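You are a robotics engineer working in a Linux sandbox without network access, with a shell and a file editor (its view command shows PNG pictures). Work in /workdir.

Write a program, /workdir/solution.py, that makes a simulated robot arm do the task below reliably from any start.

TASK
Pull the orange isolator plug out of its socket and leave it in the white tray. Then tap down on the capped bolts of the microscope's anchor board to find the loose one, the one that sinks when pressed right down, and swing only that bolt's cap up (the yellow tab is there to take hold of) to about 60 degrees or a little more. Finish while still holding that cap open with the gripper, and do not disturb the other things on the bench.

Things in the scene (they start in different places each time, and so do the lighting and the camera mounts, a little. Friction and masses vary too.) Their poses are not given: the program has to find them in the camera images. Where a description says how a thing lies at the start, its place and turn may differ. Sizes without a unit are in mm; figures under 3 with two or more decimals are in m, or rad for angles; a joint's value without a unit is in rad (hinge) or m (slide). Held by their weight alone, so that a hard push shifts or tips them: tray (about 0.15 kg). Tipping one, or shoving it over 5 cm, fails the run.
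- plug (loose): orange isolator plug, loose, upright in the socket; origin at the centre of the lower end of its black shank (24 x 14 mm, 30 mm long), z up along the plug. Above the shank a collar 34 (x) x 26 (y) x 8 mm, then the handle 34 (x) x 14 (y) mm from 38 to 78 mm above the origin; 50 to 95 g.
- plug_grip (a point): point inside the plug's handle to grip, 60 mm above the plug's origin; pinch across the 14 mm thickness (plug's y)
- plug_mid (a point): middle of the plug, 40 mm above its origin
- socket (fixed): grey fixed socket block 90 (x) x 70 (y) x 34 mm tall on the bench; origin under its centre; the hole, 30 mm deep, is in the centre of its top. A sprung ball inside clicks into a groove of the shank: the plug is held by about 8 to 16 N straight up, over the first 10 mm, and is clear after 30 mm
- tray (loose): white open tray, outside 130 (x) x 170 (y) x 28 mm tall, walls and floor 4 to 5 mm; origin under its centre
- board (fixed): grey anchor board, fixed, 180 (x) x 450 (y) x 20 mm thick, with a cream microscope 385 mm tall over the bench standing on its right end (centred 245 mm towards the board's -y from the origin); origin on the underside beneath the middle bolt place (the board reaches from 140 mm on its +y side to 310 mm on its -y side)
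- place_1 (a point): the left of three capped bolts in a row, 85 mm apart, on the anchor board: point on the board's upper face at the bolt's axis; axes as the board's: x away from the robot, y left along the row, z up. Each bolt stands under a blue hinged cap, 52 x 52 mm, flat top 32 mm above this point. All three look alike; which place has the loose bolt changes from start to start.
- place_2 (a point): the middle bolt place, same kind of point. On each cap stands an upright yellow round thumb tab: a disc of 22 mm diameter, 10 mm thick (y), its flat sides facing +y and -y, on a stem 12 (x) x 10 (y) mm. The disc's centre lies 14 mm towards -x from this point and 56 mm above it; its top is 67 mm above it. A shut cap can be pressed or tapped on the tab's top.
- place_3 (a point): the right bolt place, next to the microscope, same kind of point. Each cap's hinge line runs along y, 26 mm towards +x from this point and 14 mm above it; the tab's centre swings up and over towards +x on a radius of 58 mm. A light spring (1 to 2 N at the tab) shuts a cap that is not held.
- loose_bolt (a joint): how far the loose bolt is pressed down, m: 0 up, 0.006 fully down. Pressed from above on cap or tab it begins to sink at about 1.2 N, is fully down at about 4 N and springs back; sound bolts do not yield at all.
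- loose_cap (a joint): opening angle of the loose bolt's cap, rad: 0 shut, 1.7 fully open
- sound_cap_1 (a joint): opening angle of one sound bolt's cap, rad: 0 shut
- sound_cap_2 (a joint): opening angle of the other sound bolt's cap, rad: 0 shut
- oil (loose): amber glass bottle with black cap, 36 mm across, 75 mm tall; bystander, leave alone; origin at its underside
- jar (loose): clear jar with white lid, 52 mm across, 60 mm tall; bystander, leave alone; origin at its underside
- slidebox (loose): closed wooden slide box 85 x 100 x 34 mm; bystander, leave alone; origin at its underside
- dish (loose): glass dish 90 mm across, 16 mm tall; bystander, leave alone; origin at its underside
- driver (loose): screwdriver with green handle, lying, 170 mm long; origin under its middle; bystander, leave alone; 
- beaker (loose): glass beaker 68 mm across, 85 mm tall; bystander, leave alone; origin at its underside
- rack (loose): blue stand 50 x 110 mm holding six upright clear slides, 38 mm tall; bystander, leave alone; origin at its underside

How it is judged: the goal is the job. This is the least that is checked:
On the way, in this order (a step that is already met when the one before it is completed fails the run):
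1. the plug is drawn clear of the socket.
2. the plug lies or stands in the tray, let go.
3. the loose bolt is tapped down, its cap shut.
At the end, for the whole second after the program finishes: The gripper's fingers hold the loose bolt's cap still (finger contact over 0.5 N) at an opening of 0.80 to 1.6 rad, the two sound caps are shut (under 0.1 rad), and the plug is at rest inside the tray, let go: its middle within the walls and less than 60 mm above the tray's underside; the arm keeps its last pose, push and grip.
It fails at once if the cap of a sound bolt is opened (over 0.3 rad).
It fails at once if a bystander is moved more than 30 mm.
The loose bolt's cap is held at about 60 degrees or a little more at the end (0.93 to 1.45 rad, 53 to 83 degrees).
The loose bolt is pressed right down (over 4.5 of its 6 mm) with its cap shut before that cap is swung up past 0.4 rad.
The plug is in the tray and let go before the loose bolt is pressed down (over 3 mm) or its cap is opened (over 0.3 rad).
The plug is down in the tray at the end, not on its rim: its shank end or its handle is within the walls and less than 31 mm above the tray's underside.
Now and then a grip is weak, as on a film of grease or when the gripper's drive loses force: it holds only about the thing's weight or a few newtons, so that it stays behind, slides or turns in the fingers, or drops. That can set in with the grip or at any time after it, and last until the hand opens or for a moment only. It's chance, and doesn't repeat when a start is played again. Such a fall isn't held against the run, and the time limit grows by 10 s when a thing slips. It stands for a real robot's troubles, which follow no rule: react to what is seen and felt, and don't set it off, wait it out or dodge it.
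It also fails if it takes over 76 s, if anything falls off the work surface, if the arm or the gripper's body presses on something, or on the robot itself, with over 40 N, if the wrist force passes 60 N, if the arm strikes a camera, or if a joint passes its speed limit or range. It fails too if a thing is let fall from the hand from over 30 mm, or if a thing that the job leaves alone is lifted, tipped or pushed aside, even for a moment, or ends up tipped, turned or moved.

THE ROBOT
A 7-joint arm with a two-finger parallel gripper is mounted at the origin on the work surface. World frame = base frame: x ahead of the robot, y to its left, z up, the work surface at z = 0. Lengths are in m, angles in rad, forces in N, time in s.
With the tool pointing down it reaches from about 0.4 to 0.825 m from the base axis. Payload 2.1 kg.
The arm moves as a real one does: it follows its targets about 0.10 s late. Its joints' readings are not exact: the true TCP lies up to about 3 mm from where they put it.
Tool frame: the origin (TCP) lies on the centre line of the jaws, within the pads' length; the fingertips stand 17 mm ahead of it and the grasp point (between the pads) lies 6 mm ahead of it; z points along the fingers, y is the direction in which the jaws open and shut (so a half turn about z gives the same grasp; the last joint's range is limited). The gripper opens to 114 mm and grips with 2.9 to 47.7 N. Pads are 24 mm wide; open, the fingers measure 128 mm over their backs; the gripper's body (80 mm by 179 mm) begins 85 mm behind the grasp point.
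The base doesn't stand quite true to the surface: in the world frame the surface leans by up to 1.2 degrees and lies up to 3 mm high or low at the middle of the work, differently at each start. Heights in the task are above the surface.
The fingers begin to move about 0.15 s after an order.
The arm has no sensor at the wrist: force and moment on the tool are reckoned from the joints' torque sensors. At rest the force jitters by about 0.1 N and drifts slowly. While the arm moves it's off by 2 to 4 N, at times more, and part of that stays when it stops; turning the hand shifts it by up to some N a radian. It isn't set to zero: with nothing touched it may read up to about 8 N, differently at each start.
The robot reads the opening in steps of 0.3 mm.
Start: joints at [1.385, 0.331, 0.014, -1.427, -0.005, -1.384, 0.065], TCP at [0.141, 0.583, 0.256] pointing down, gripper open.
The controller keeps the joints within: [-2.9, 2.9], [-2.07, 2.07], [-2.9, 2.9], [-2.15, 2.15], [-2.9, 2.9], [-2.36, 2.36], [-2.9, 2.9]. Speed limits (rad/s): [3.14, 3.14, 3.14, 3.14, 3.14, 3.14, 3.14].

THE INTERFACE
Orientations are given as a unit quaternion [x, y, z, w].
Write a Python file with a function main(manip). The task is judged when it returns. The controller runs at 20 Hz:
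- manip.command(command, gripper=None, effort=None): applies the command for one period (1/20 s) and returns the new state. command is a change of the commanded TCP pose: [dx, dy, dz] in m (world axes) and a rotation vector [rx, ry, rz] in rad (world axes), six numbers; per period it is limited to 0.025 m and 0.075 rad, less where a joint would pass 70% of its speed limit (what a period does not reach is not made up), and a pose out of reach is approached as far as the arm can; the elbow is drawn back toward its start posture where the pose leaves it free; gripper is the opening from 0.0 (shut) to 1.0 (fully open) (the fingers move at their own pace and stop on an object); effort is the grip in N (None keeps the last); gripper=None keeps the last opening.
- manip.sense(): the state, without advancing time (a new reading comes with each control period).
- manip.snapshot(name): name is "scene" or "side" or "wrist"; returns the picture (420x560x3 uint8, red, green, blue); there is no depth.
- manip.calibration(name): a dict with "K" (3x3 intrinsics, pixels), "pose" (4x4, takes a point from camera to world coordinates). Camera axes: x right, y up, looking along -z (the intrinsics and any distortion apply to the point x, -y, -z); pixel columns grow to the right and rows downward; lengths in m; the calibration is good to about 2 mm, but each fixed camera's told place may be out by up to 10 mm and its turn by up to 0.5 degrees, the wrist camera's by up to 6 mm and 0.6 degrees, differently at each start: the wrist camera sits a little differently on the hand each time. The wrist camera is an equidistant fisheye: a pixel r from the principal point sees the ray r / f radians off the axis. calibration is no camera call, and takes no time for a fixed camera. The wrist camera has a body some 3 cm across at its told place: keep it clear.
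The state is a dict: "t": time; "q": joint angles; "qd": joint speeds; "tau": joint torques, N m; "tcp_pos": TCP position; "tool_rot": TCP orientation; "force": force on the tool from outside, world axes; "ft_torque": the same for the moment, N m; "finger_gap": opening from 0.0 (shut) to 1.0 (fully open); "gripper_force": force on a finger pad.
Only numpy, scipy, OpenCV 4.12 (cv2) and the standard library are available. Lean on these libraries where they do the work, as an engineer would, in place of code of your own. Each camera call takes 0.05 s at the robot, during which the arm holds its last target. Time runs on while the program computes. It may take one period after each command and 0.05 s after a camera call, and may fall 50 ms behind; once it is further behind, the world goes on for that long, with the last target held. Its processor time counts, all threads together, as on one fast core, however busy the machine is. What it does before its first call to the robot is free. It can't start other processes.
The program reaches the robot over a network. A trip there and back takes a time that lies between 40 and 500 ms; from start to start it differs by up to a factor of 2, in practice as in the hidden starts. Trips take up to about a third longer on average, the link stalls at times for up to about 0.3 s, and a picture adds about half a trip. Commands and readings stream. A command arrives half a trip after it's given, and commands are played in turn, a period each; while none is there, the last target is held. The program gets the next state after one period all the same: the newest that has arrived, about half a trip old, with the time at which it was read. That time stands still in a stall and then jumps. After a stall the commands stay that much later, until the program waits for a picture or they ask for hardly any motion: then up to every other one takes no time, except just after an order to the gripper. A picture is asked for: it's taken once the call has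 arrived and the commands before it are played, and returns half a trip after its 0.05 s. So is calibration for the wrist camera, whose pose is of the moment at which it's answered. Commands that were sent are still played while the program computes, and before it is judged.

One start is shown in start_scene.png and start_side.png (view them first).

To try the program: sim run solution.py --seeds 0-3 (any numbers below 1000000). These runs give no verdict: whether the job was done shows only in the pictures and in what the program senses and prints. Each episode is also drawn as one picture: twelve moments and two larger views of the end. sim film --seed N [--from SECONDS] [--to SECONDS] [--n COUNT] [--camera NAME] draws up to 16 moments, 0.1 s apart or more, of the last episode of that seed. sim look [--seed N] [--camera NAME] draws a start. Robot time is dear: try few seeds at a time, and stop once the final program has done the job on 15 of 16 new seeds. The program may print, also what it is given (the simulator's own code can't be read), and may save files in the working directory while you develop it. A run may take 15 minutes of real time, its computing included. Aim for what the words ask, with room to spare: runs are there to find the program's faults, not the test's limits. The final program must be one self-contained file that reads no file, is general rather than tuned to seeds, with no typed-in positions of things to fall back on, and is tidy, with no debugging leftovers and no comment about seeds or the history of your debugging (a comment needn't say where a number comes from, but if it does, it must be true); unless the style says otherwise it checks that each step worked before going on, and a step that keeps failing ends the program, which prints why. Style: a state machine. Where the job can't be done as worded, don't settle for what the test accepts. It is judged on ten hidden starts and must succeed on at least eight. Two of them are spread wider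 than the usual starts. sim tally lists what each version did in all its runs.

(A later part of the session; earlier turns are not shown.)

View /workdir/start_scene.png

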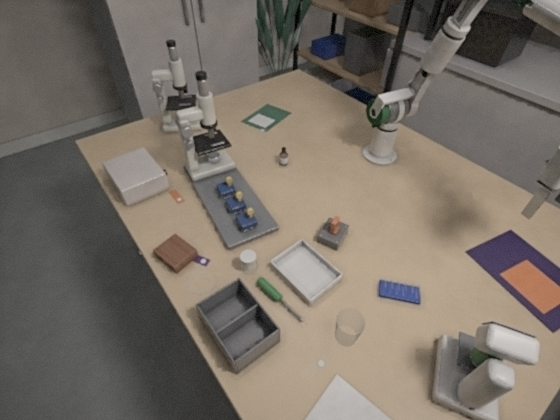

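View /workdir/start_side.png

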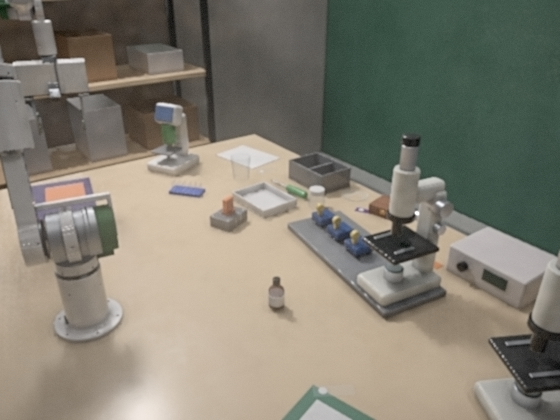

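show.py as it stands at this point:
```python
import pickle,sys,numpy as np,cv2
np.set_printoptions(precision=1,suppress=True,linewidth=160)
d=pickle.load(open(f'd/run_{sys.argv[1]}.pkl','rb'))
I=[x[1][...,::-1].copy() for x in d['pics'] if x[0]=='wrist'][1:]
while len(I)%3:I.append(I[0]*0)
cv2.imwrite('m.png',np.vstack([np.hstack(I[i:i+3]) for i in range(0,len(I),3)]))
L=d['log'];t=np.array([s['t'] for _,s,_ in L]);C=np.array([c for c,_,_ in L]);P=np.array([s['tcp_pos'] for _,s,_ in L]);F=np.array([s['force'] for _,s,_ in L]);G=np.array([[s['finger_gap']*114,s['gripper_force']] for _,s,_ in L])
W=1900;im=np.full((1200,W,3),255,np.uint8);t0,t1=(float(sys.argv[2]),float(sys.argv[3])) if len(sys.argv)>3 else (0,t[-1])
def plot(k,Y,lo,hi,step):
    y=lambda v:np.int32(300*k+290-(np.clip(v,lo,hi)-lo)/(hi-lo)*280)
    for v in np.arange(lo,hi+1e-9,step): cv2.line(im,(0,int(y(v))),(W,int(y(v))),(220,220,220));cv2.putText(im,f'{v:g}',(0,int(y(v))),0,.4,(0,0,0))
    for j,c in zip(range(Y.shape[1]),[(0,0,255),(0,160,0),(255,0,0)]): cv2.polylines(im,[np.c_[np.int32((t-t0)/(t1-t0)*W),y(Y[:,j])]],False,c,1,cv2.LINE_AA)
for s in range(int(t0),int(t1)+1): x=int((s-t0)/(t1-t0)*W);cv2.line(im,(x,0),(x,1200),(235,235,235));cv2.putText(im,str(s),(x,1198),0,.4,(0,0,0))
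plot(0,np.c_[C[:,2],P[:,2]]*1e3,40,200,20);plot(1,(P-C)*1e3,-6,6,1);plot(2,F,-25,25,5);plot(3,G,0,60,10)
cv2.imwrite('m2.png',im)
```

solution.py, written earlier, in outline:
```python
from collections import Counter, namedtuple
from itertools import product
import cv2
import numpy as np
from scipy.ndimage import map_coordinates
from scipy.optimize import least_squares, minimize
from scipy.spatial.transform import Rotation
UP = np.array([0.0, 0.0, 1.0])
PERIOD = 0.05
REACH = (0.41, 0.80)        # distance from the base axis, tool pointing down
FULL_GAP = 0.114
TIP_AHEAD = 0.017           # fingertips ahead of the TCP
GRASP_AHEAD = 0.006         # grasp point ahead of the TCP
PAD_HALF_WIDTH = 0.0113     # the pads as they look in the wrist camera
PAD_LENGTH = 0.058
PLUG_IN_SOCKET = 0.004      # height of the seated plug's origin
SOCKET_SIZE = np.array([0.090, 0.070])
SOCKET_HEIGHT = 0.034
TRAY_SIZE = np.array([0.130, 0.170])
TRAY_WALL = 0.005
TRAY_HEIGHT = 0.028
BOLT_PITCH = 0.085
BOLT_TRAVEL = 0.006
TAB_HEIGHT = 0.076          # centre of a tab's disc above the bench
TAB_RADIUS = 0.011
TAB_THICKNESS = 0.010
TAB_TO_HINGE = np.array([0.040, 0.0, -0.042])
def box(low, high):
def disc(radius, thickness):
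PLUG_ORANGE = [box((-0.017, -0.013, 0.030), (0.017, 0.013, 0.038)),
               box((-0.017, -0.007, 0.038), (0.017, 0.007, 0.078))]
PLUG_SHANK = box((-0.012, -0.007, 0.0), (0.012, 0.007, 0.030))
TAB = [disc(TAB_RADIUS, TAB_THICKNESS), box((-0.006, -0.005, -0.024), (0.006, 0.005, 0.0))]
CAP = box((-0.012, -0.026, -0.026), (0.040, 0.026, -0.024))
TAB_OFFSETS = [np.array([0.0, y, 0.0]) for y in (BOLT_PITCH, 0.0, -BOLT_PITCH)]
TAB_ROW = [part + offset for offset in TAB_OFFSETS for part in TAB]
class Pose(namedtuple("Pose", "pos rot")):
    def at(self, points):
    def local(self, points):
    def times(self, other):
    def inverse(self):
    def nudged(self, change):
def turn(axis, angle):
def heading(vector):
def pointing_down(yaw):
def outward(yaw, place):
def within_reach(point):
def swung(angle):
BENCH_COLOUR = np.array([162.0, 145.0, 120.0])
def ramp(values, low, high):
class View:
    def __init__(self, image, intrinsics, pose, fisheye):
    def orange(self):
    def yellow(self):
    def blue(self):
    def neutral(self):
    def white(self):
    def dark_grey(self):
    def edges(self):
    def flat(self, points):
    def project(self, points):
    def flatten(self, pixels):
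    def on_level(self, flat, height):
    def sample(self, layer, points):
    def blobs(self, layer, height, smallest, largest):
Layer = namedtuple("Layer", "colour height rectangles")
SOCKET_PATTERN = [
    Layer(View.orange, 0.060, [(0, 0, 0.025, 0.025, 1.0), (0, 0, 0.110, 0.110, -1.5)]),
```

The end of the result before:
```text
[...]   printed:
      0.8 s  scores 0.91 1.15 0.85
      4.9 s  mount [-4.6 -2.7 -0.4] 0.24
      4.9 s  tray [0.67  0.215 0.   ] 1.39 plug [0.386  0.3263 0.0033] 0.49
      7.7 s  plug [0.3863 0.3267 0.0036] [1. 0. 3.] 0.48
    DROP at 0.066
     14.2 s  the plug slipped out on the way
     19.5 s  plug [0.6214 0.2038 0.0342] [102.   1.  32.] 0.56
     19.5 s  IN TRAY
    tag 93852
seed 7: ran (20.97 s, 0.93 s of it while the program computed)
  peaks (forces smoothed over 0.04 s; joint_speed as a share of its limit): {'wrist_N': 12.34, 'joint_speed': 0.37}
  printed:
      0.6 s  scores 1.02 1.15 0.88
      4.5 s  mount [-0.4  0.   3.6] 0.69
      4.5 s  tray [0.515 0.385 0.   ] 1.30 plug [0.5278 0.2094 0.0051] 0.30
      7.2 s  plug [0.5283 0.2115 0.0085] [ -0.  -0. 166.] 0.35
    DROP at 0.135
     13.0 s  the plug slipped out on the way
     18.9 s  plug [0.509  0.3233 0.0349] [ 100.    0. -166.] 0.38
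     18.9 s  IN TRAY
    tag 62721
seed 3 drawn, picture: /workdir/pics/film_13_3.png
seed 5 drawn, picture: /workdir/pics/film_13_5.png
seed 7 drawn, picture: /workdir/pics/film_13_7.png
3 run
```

```bash
cd /workdir; cat > last.py <<'E'
import pickle,sys,numpy as np,cv2
R=[]
for t in sys.argv[1:]:
    d=pickle.load(open(f'd/run_{t}.pkl','rb'));W=[x[1] for x in d['pics'] if x[0]=='wrist']
    R.append(np.hstack([W[1],W[-1],cv2.resize(d['pics'][-1][1][150:360,200:480],None,fx=2,fy=2,interpolation=cv2.INTER_CUBIC)])[...,::-1])
cv2.imwrite('m.png',np.vstack(R))
E
python3 last.py 25584 93852 62721
```

View /workdir/m.png

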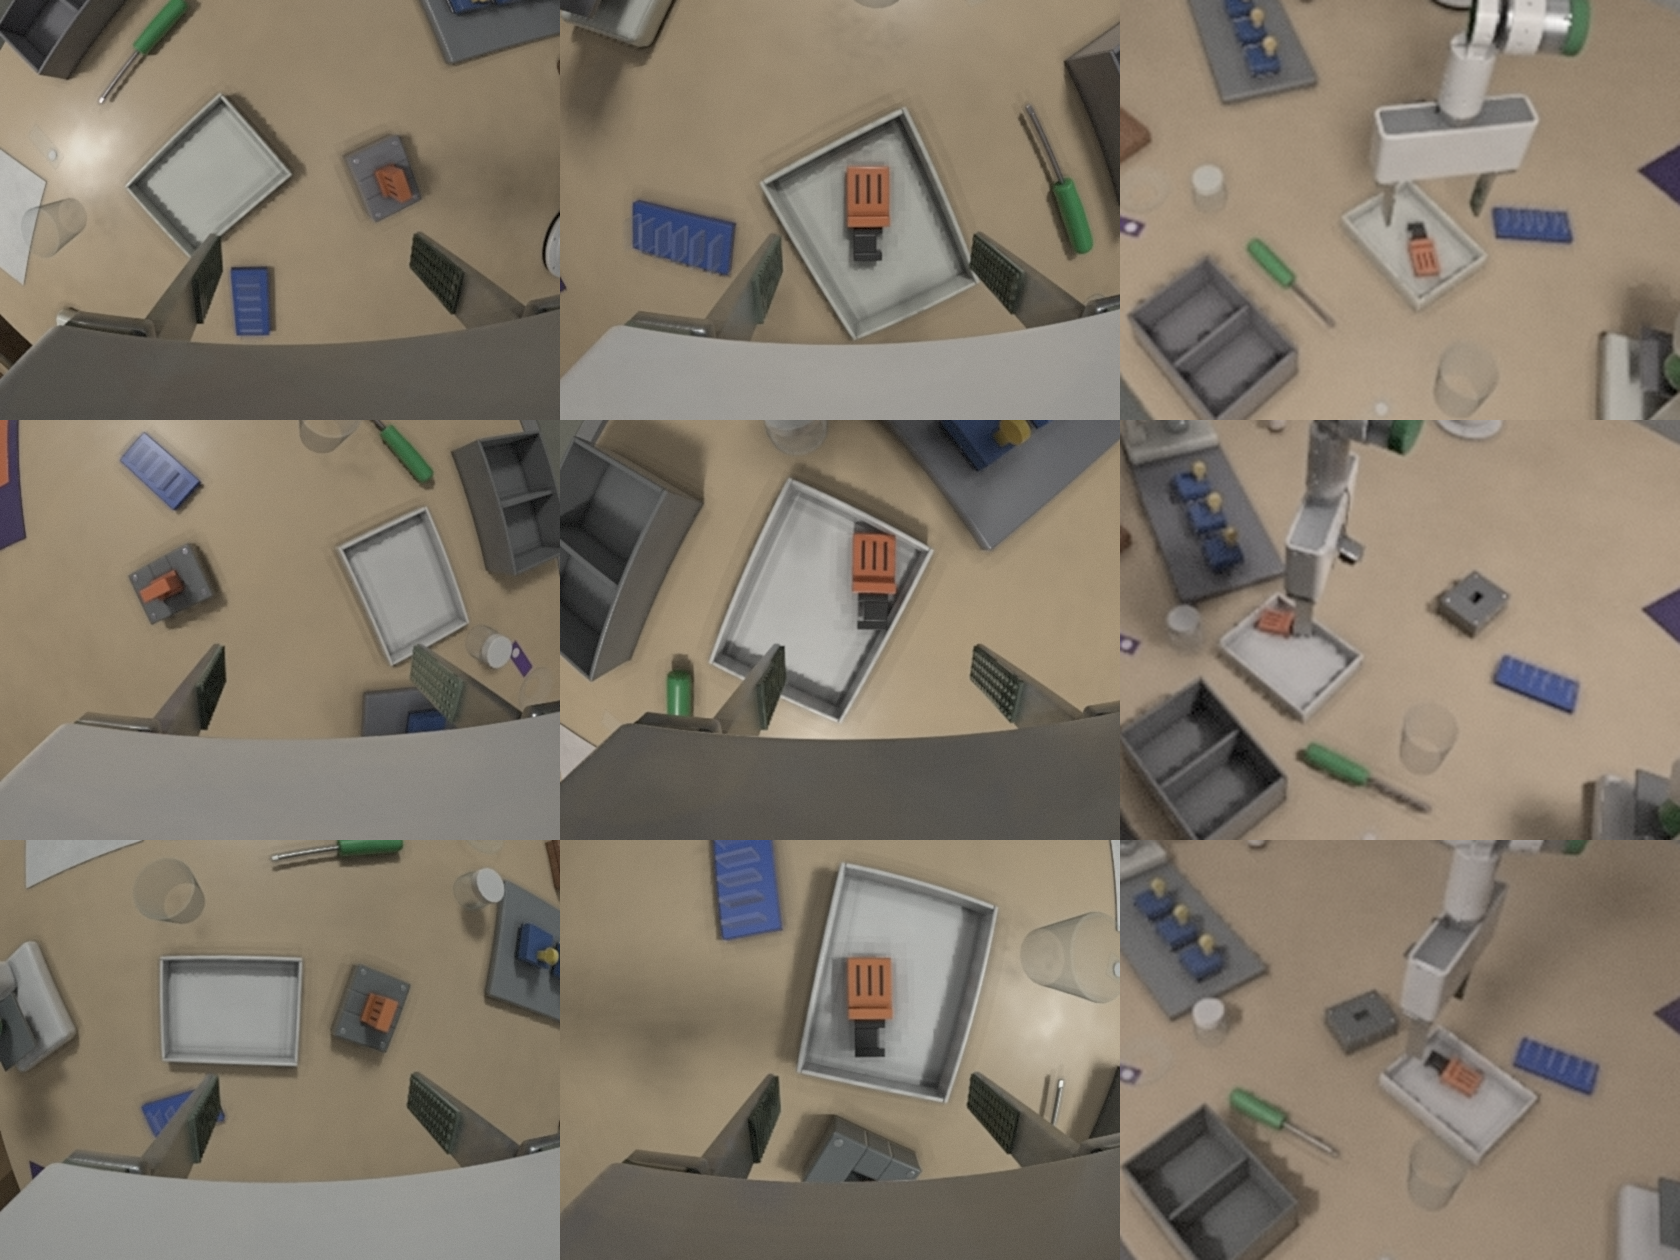

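```bash
cd /workdir; python3 - <<'E'
s=open('drop_tail.py').read()
import re
s=re.sub(r"if not hasattr\(s,'at'\):.*\n","if not hasattr(s,'at'): s.at=a-float(np.random.default_rng(int(abs(j.tray.pos[0]*1e3))+getattr(j,'drops',0)).uniform(-.01,.03)); s.n=0\n",s)
open('drop_tail.py','w').write(s)
E
cat solution.py dbg_tail.py drop_tail.py > drop.py; sim run drop.py --seeds 5,6,9
```

```text
seed 5: ran (59.27 s, 1.74 s of it while the program computed)
  peaks (forces smoothed over 0.04 s; joint_speed as a share of its limit): {'wrist_N': 20.74, 'joint_speed': 0.69}
  printed:
      0.8 s  scores 0.91 1.15 0.85
      4.9 s  mount [-4.5 -2.4 -0.4] 0.24
      4.9 s  tray [0.67  0.215 0.   ] 1.39 plug [0.3859 0.3264 0.0036] 0.51
      7.7 s  plug [0.3864 0.3269 0.0043] [1. 0. 2.] 0.46
     11.7 s  the plug slipped out while being lifted
     15.8 s  plug [0.3869 0.3264 0.0071] [1. 1. 1.] 0.52
    DROP at 0.303
     20.9 s  the plug slipped out on the way
     26.6 s  plug [0.1823 0.3961 0.0207] [39. 88. 11.] 0.59
    DROP at 0.459
     33.8 s  the plug slipped out on the way
     40.1 s  plug [0.1701 0.3369 0.014 ] [-14.  84. -67.] 0.64
     53.4 s  touch 0.0026 True
     57.3 s  plug [-0.0203  0.0331  0.0186] [-172.   87.  135.] 0.40
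     57.3 s  IN TRAY
    tag 93852
seed 6: ran (64.57 s, 2.76 s of it while the program computed)
  peaks (forces smoothed over 0.04 s; joint_speed as a share of its limit): {'wrist_N': 24.83, 'joint_speed': 0.43}
  printed:
      0.6 s  scores 0.90 1.07 0.95
      4.5 s  mount [-0.3 -3.4  5.9] 0.54
      4.5 s  tray [0.52 0.3  0.  ] 1.37 plug [0.3416 0.3184 0.0046] 0.34
      7.5 s  plug [0.3404 0.3189 0.0037] [-0.  0.  7.] 0.74
    DROP at 0.177
     12.7 s  the plug slipped out on the way
     17.4 s  plug [0.2752 0.5019 0.0131] [86.  0. 16.] 0.87
    DROP at 0.249
     24.9 s  the plug slipped out on the way
     30.8 s  plug [0.4466 0.3841 0.0038] [  83.    4. -102.] 0.64
     34.6 s  the fingers met something beside the plug
     39.2 s  plug [0.4464 0.3839 0.0031] [  83.    2. -102.] 0.56
     42.9 s  the fingers met something beside the plug
     49.0 s  plug [0.4471 0.384  0.008 ] [  83.    5. -102.] 0.65
     59.5 s  touch -0.0009 True
     62.6 s  plug [ 0.0422 -0.0019  0.0093] [  87.    5. -104.] 0.44
     62.6 s  IN TRAY
    tag 55554
seed 9: ran (53.07 s, 1.62 s of it while the program computed)
  peaks (forces smoothed over 0.04 s; joint_speed as a share of its limit): {'wrist_N': 17.01, 'joint_speed': 0.41}
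  printed:
      0.5 s  scores 0.82 1.01 0.65
      4.6 s  mount [-0.1 -2.7  3.1] 0.56
      4.6 s  tray [0.67 0.23 0.  ] 1.34 plug [0.4729 0.2617 0.0033] 0.36
      7.8 s  plug [0.473  0.261  0.0007] [  1.   0. -11.] 0.45
    DROP at 0.199
     13.3 s  the plug slipped out on the way
     15.8 s  the plug is not in sight
     20.9 s  plug [0.3537 0.2558 0.0102] [ -6.  88. 116.] 0.39
    DROP at 0.34
     28.1 s  the plug slipped out on the way
     35.8 s  plug [0.4366 0.308  0.0033] [  85.   -6. -141.] 0.41
     47.6 s  touch -0.0056 True
     51.2 s  plug [ 0.0167 -0.0338  0.02  ] [  90.   -2. -141.] 0.34
     51.2 s  IN TRAY
    tag 69992
seed 5 drawn, picture: /workdir/pics/film_16_5.png
seed 6 drawn, picture: /workdir/pics/film_16_6.png
seed 9 drawn, picture: /workdir/pics/film_16_9.png
3 run
```

```bash
cd /workdir; python3 show.py 55554; cp m.png m3.png; sim film --seed 5 --from 19.5 --to 22.5 --n 8; sim tally
```

View /workdir/m3.png

View /workdir/pics/film_16_5.png

View /workdir/m2.png

```text
picture: /workdir/pics/part_4_5.png
version 1, probe0.py: 1 runs, on seeds 0; peak wrist force 0 N, highest fall 0 mm, largest shift of a thing to be left alone 0 mm
version 2, probe1.py: 1 runs, on seeds 0; peak wrist force 1 N, highest fall 0 mm, largest shift of a thing to be left alone 0 mm
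version 3, dbg.py: 1 runs, on seeds 0; peak wrist force 22 N, highest fall 0 mm, largest shift of a thing to be left alone 0 mm
version 4, dbg.py: 3 runs, on seeds 1,4,8; peak wrist force 24 N, highest fall 0 mm, largest shift of a thing to be left alone 0 mm
version 5, exp.py: 1 runs, on seeds 0; peak wrist force 13 N, highest fall 0 mm, largest shift of a thing to be left alone 0 mm
version 6, dbg.py: 3 runs, on seeds 2,13,20; peak wrist force 22 N, highest fall 0 mm, largest shift of a thing to be left alone 0 mm
version 7, drop.py: 3 runs, on seeds 3,5,7; peak wrist force 13 N, highest fall 65 mm, largest shift of a thing to be left alone 0 mm
version 8, drop.py: 3 runs, on seeds 5-6,9; peak wrist force 25 N, highest fall 62 mm, largest shift of a thing to be left alone 0 mm
The program as it stands hasn't run.
```

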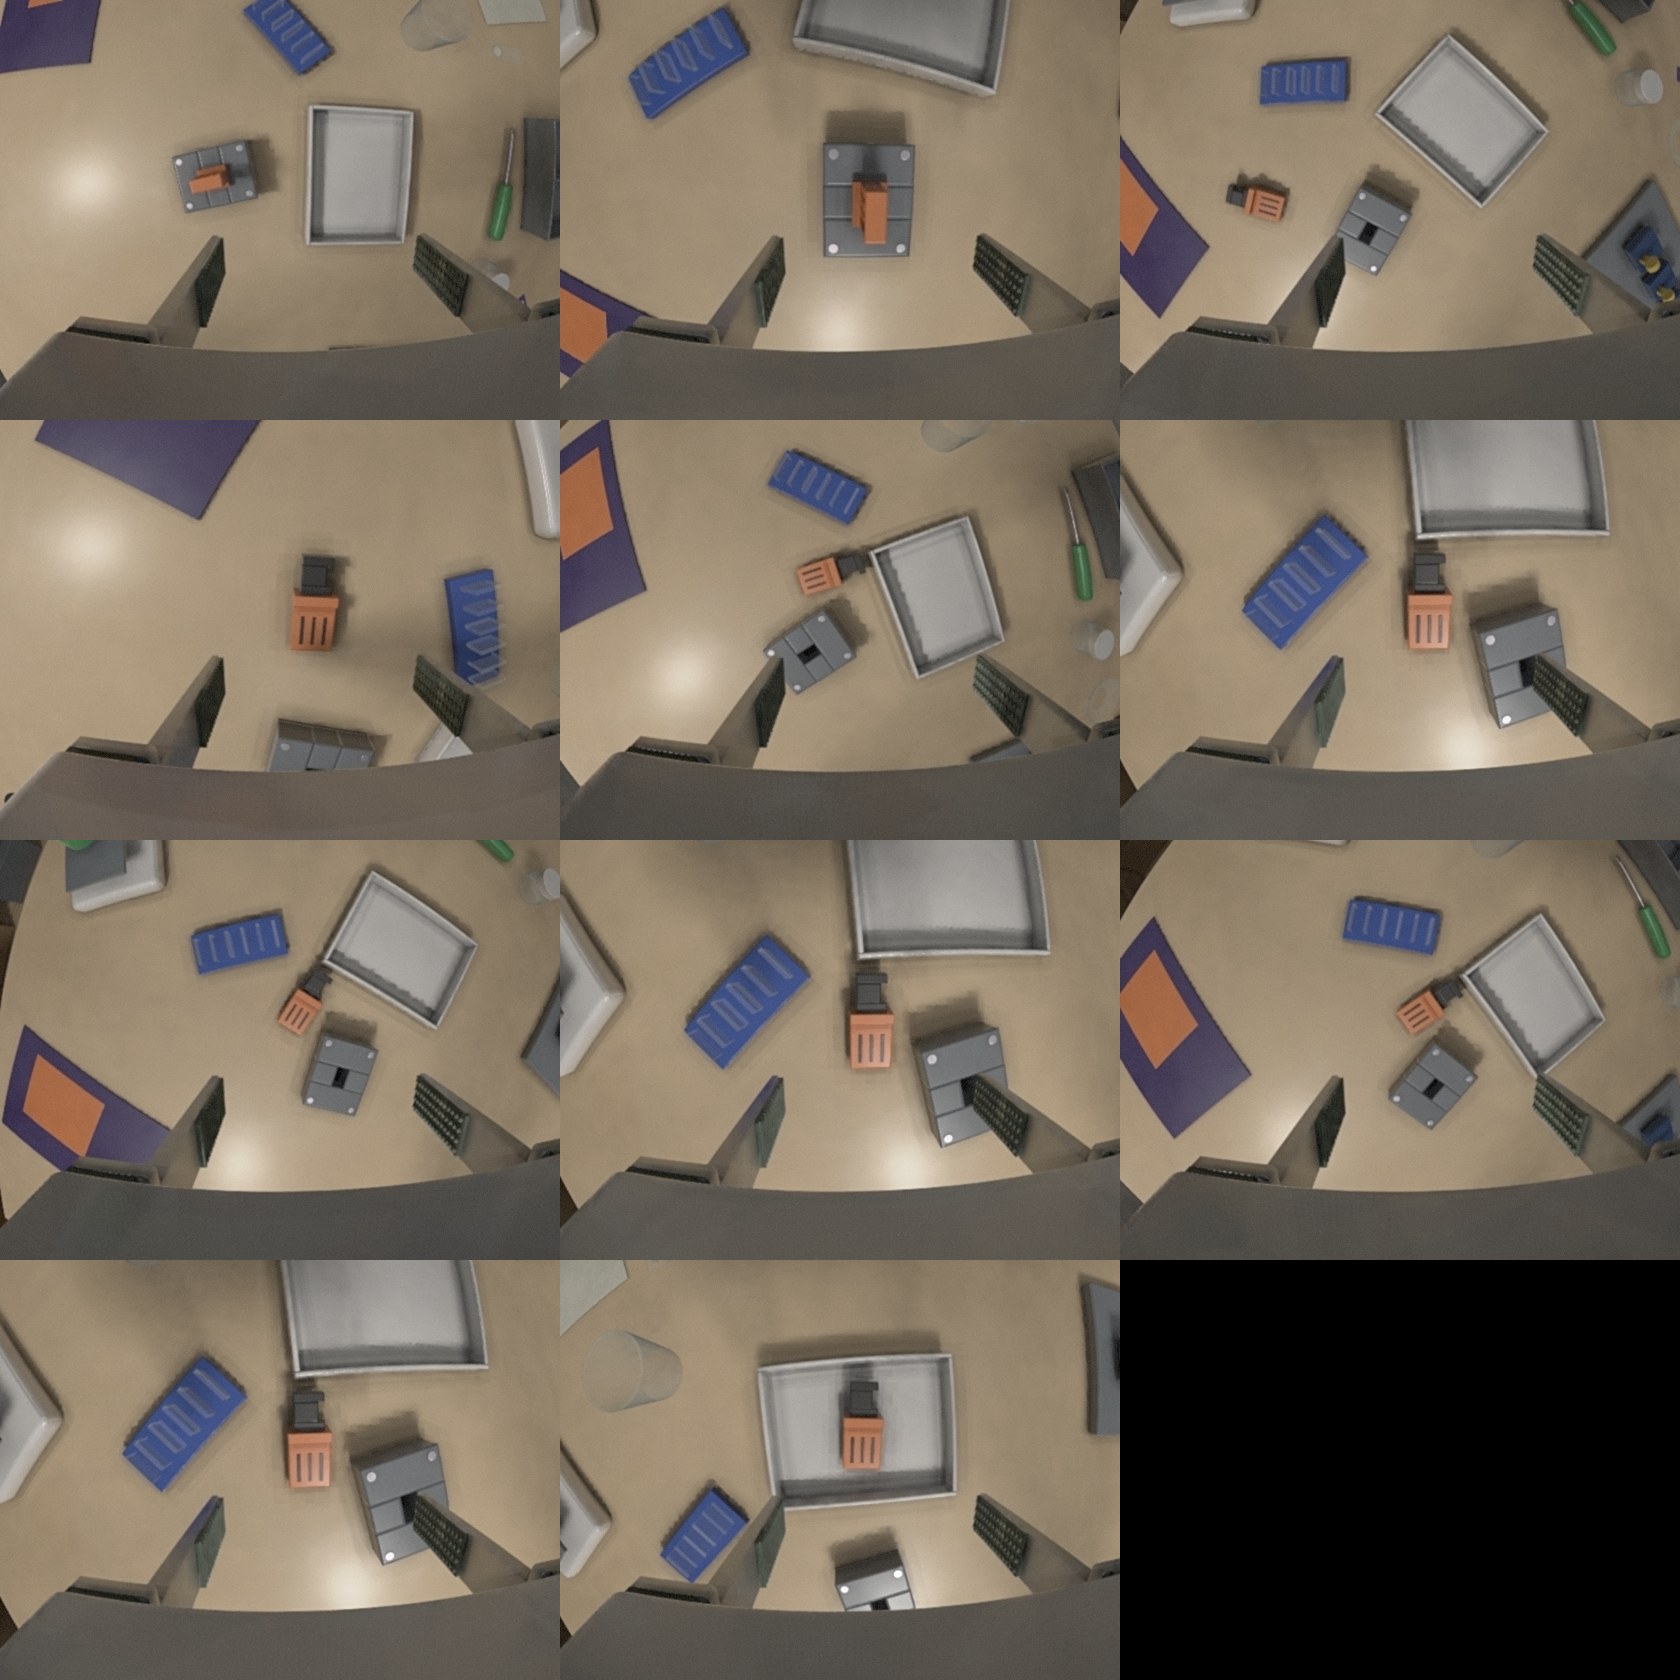

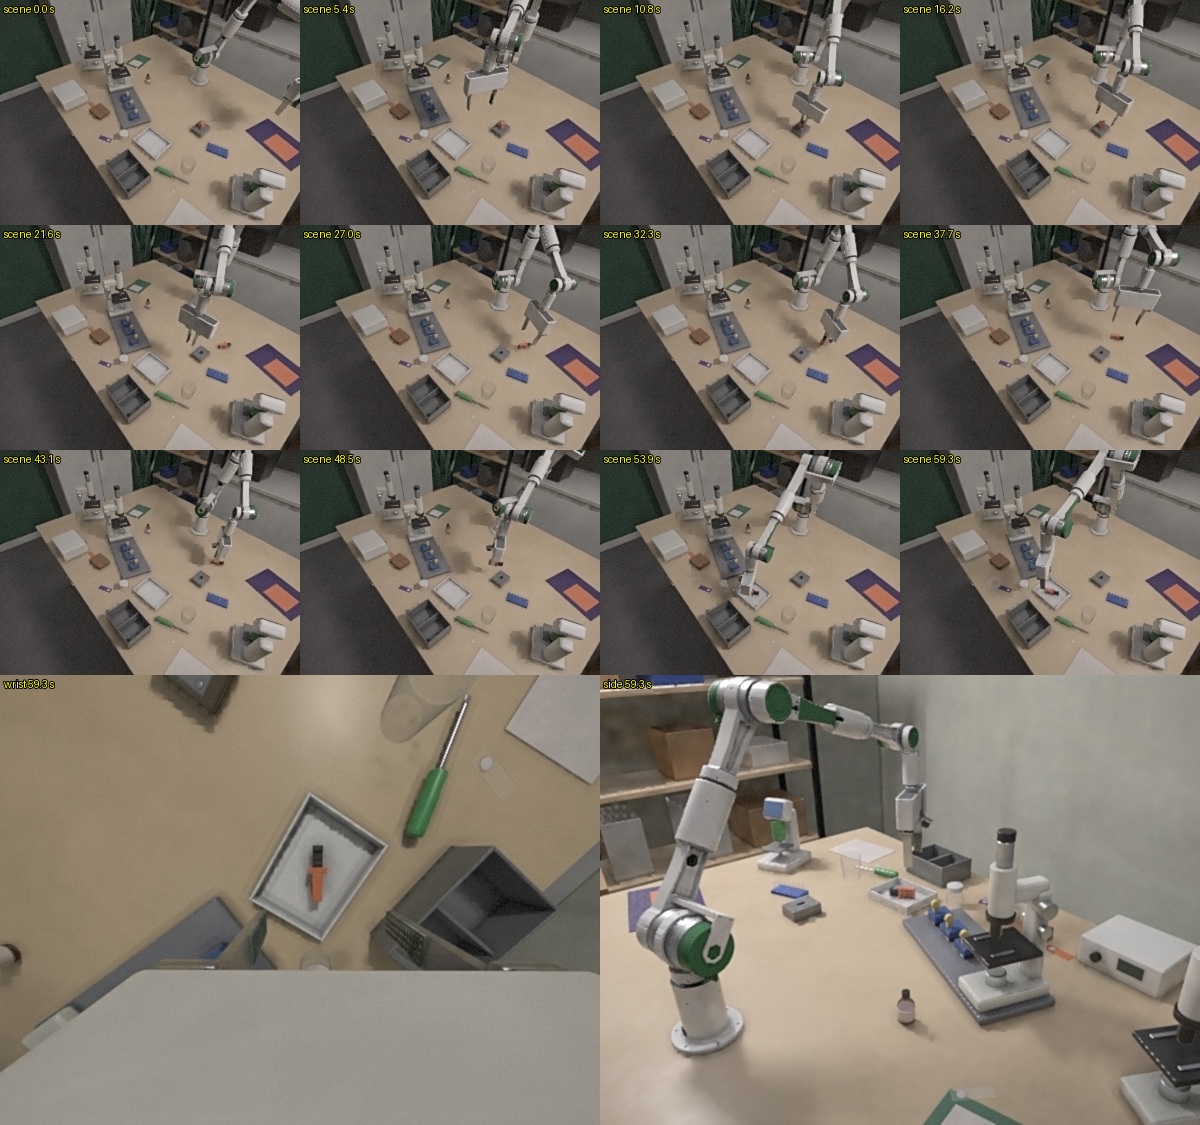

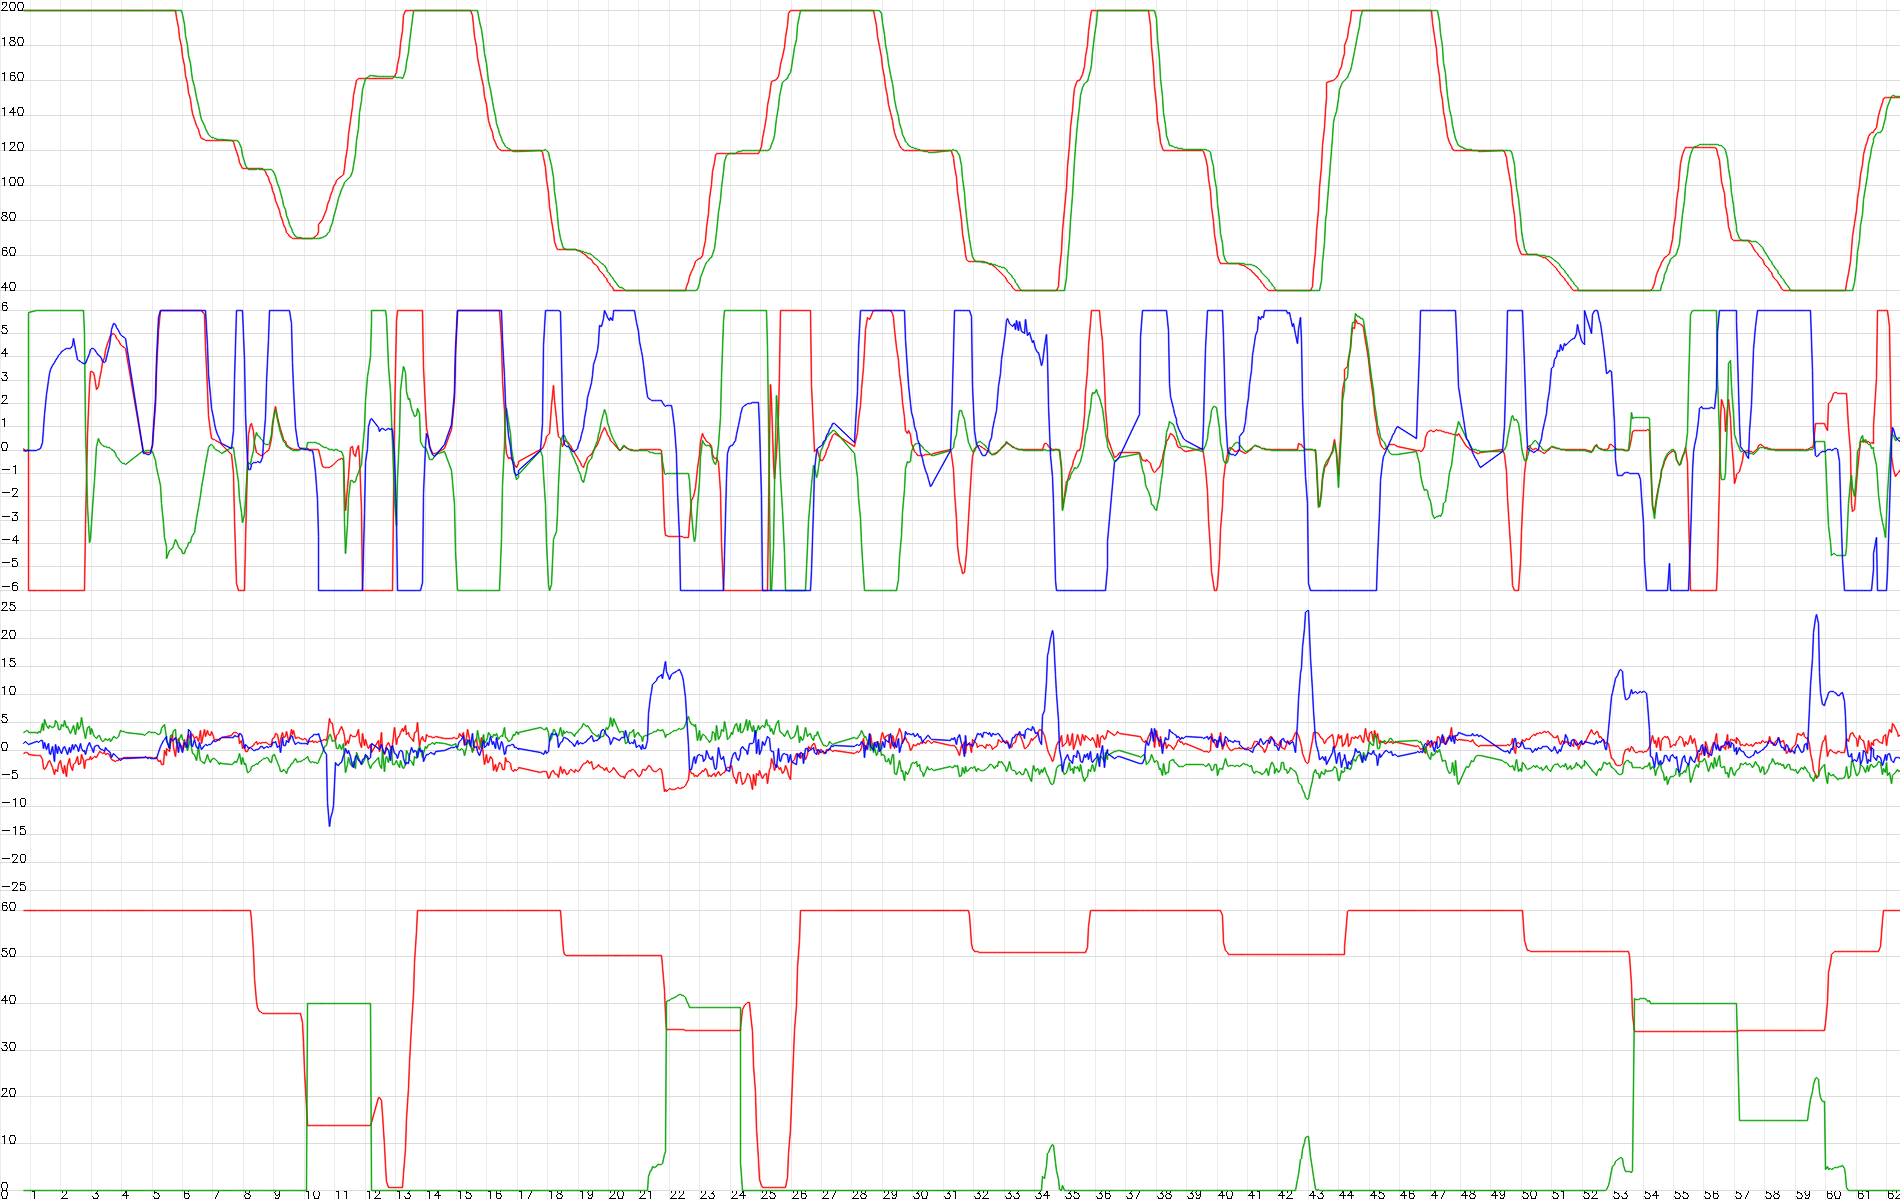

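```bash
cd /workdir; cat > t9.py <<'E'
import pickle,sys,glob
import solution
from solution import *
np.set_printoptions(precision=2,suppress=True)
P=lambda T:Pose(T[:3,3],Rotation.from_matrix(T[:3,:3]))
out=[]
for f in sorted(glob.glob('d/run_*.pkl')):
    d=pickle.load(open(f,'rb'));V=[View(im,d['cal'][n]['K'],P(d['cal'][n]['pose']),False) for n,im,_ in d['pics'][:2]]
    r=[]
    for pat,y,rad in((CAPS_PATTERN,YAWS,.16),(SOCKET_PATTERN,[0],.1),(TRAY_PATTERN,YAWS[::3],.12)):
        p,q=find_pattern(V,pat,y);each=[find_pattern([v],pat,y,p.pos,(.05,.05)) for v in V]
        others=[find_pattern(V,pat,y,c,h)[1] for c,h in (((.5,(p.pos[1]+rad+.6)/2),(.3,(.6-p.pos[1]-rad)/2+.005)),((.5,(p.pos[1]-rad-.6)/2),(.3,(.6+p.pos[1]-rad)/2)))]
        r.append(f'{q:.2f} ({each[0][1]:.2f} {each[1][1]:.2f} d{np.linalg.norm(each[0][0].pos-each[1][0].pos)*1e3:.0f}) false {max(others):.2f}')
    print(f,' | '.join(r))
    if '25584' in f: cv2.imwrite('m.png',np.vstack([np.hstack([v.yellow(),v.blue(),v.g/255]) for v in V])*255)
E
python3 t9.py 2>/dev/null
```

View /workdir/m.png

```text
d/run_11399.pkl 1.16 (1.11 1.32 d5) false 0.41 | 1.06 (1.13 1.02 d10) false 0.51 | 1.17 (1.39 1.04 d16) false 0.60
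d/run_18246.pkl 0.94 (0.78 1.11 d5) false 0.34 | 0.88 (1.08 1.11 d51) false 0.46 | 1.10 (1.22 1.03 d32) false 0.67
d/run_25584.pkl 0.38 (0.78 0.31 d28) false 0.20 | 0.85 (1.11 0.80 d65) false 0.68 | 1.01 (1.28 1.04 d29) false 0.66
d/run_29013.pkl 0.99 (1.05 1.14 d18) false 0.34 | 0.93 (1.06 0.83 d18) false 0.54 | 1.18 (1.34 1.09 d11) false 0.53
d/run_55554.pkl 0.95 (0.74 1.33 d16) false 0.37 | 0.90 (0.77 1.06 d10) false 0.63 | 1.07 (1.17 1.02 d10) false 0.56
d/run_58792.pkl 0.75 (0.96 0.89 d25) false 0.27 | 0.95 (1.22 0.71 d32) false 0.44 | 0.99 (1.37 0.86 d32) false 0.63
d/run_62721.pkl 0.88 (1.08 0.70 d0) false 0.39 | 1.02 (1.16 0.93 d10) false 0.47 | 1.15 (1.33 1.07 d16) false 0.54
d/run_64394.pkl 0.58 (0.58 0.72 d11) false 0.26 | 0.83 (0.97 0.72 d7) false 0.45 | 1.08 (1.31 0.91 d7) false 0.58
d/run_69992.pkl 0.65 (0.81 0.55 d11) false 0.24 | 0.82 (1.10 0.65 d11) false 0.53 | 1.01 (1.28 0.91 d30) false 0.59
d/run_93852.pkl 0.85 (1.01 0.87 d11) false 0.31 | 0.91 (1.13 0.75 d20) false 0.62 | 1.15 (1.34 1.03 d18) false 0.60
```

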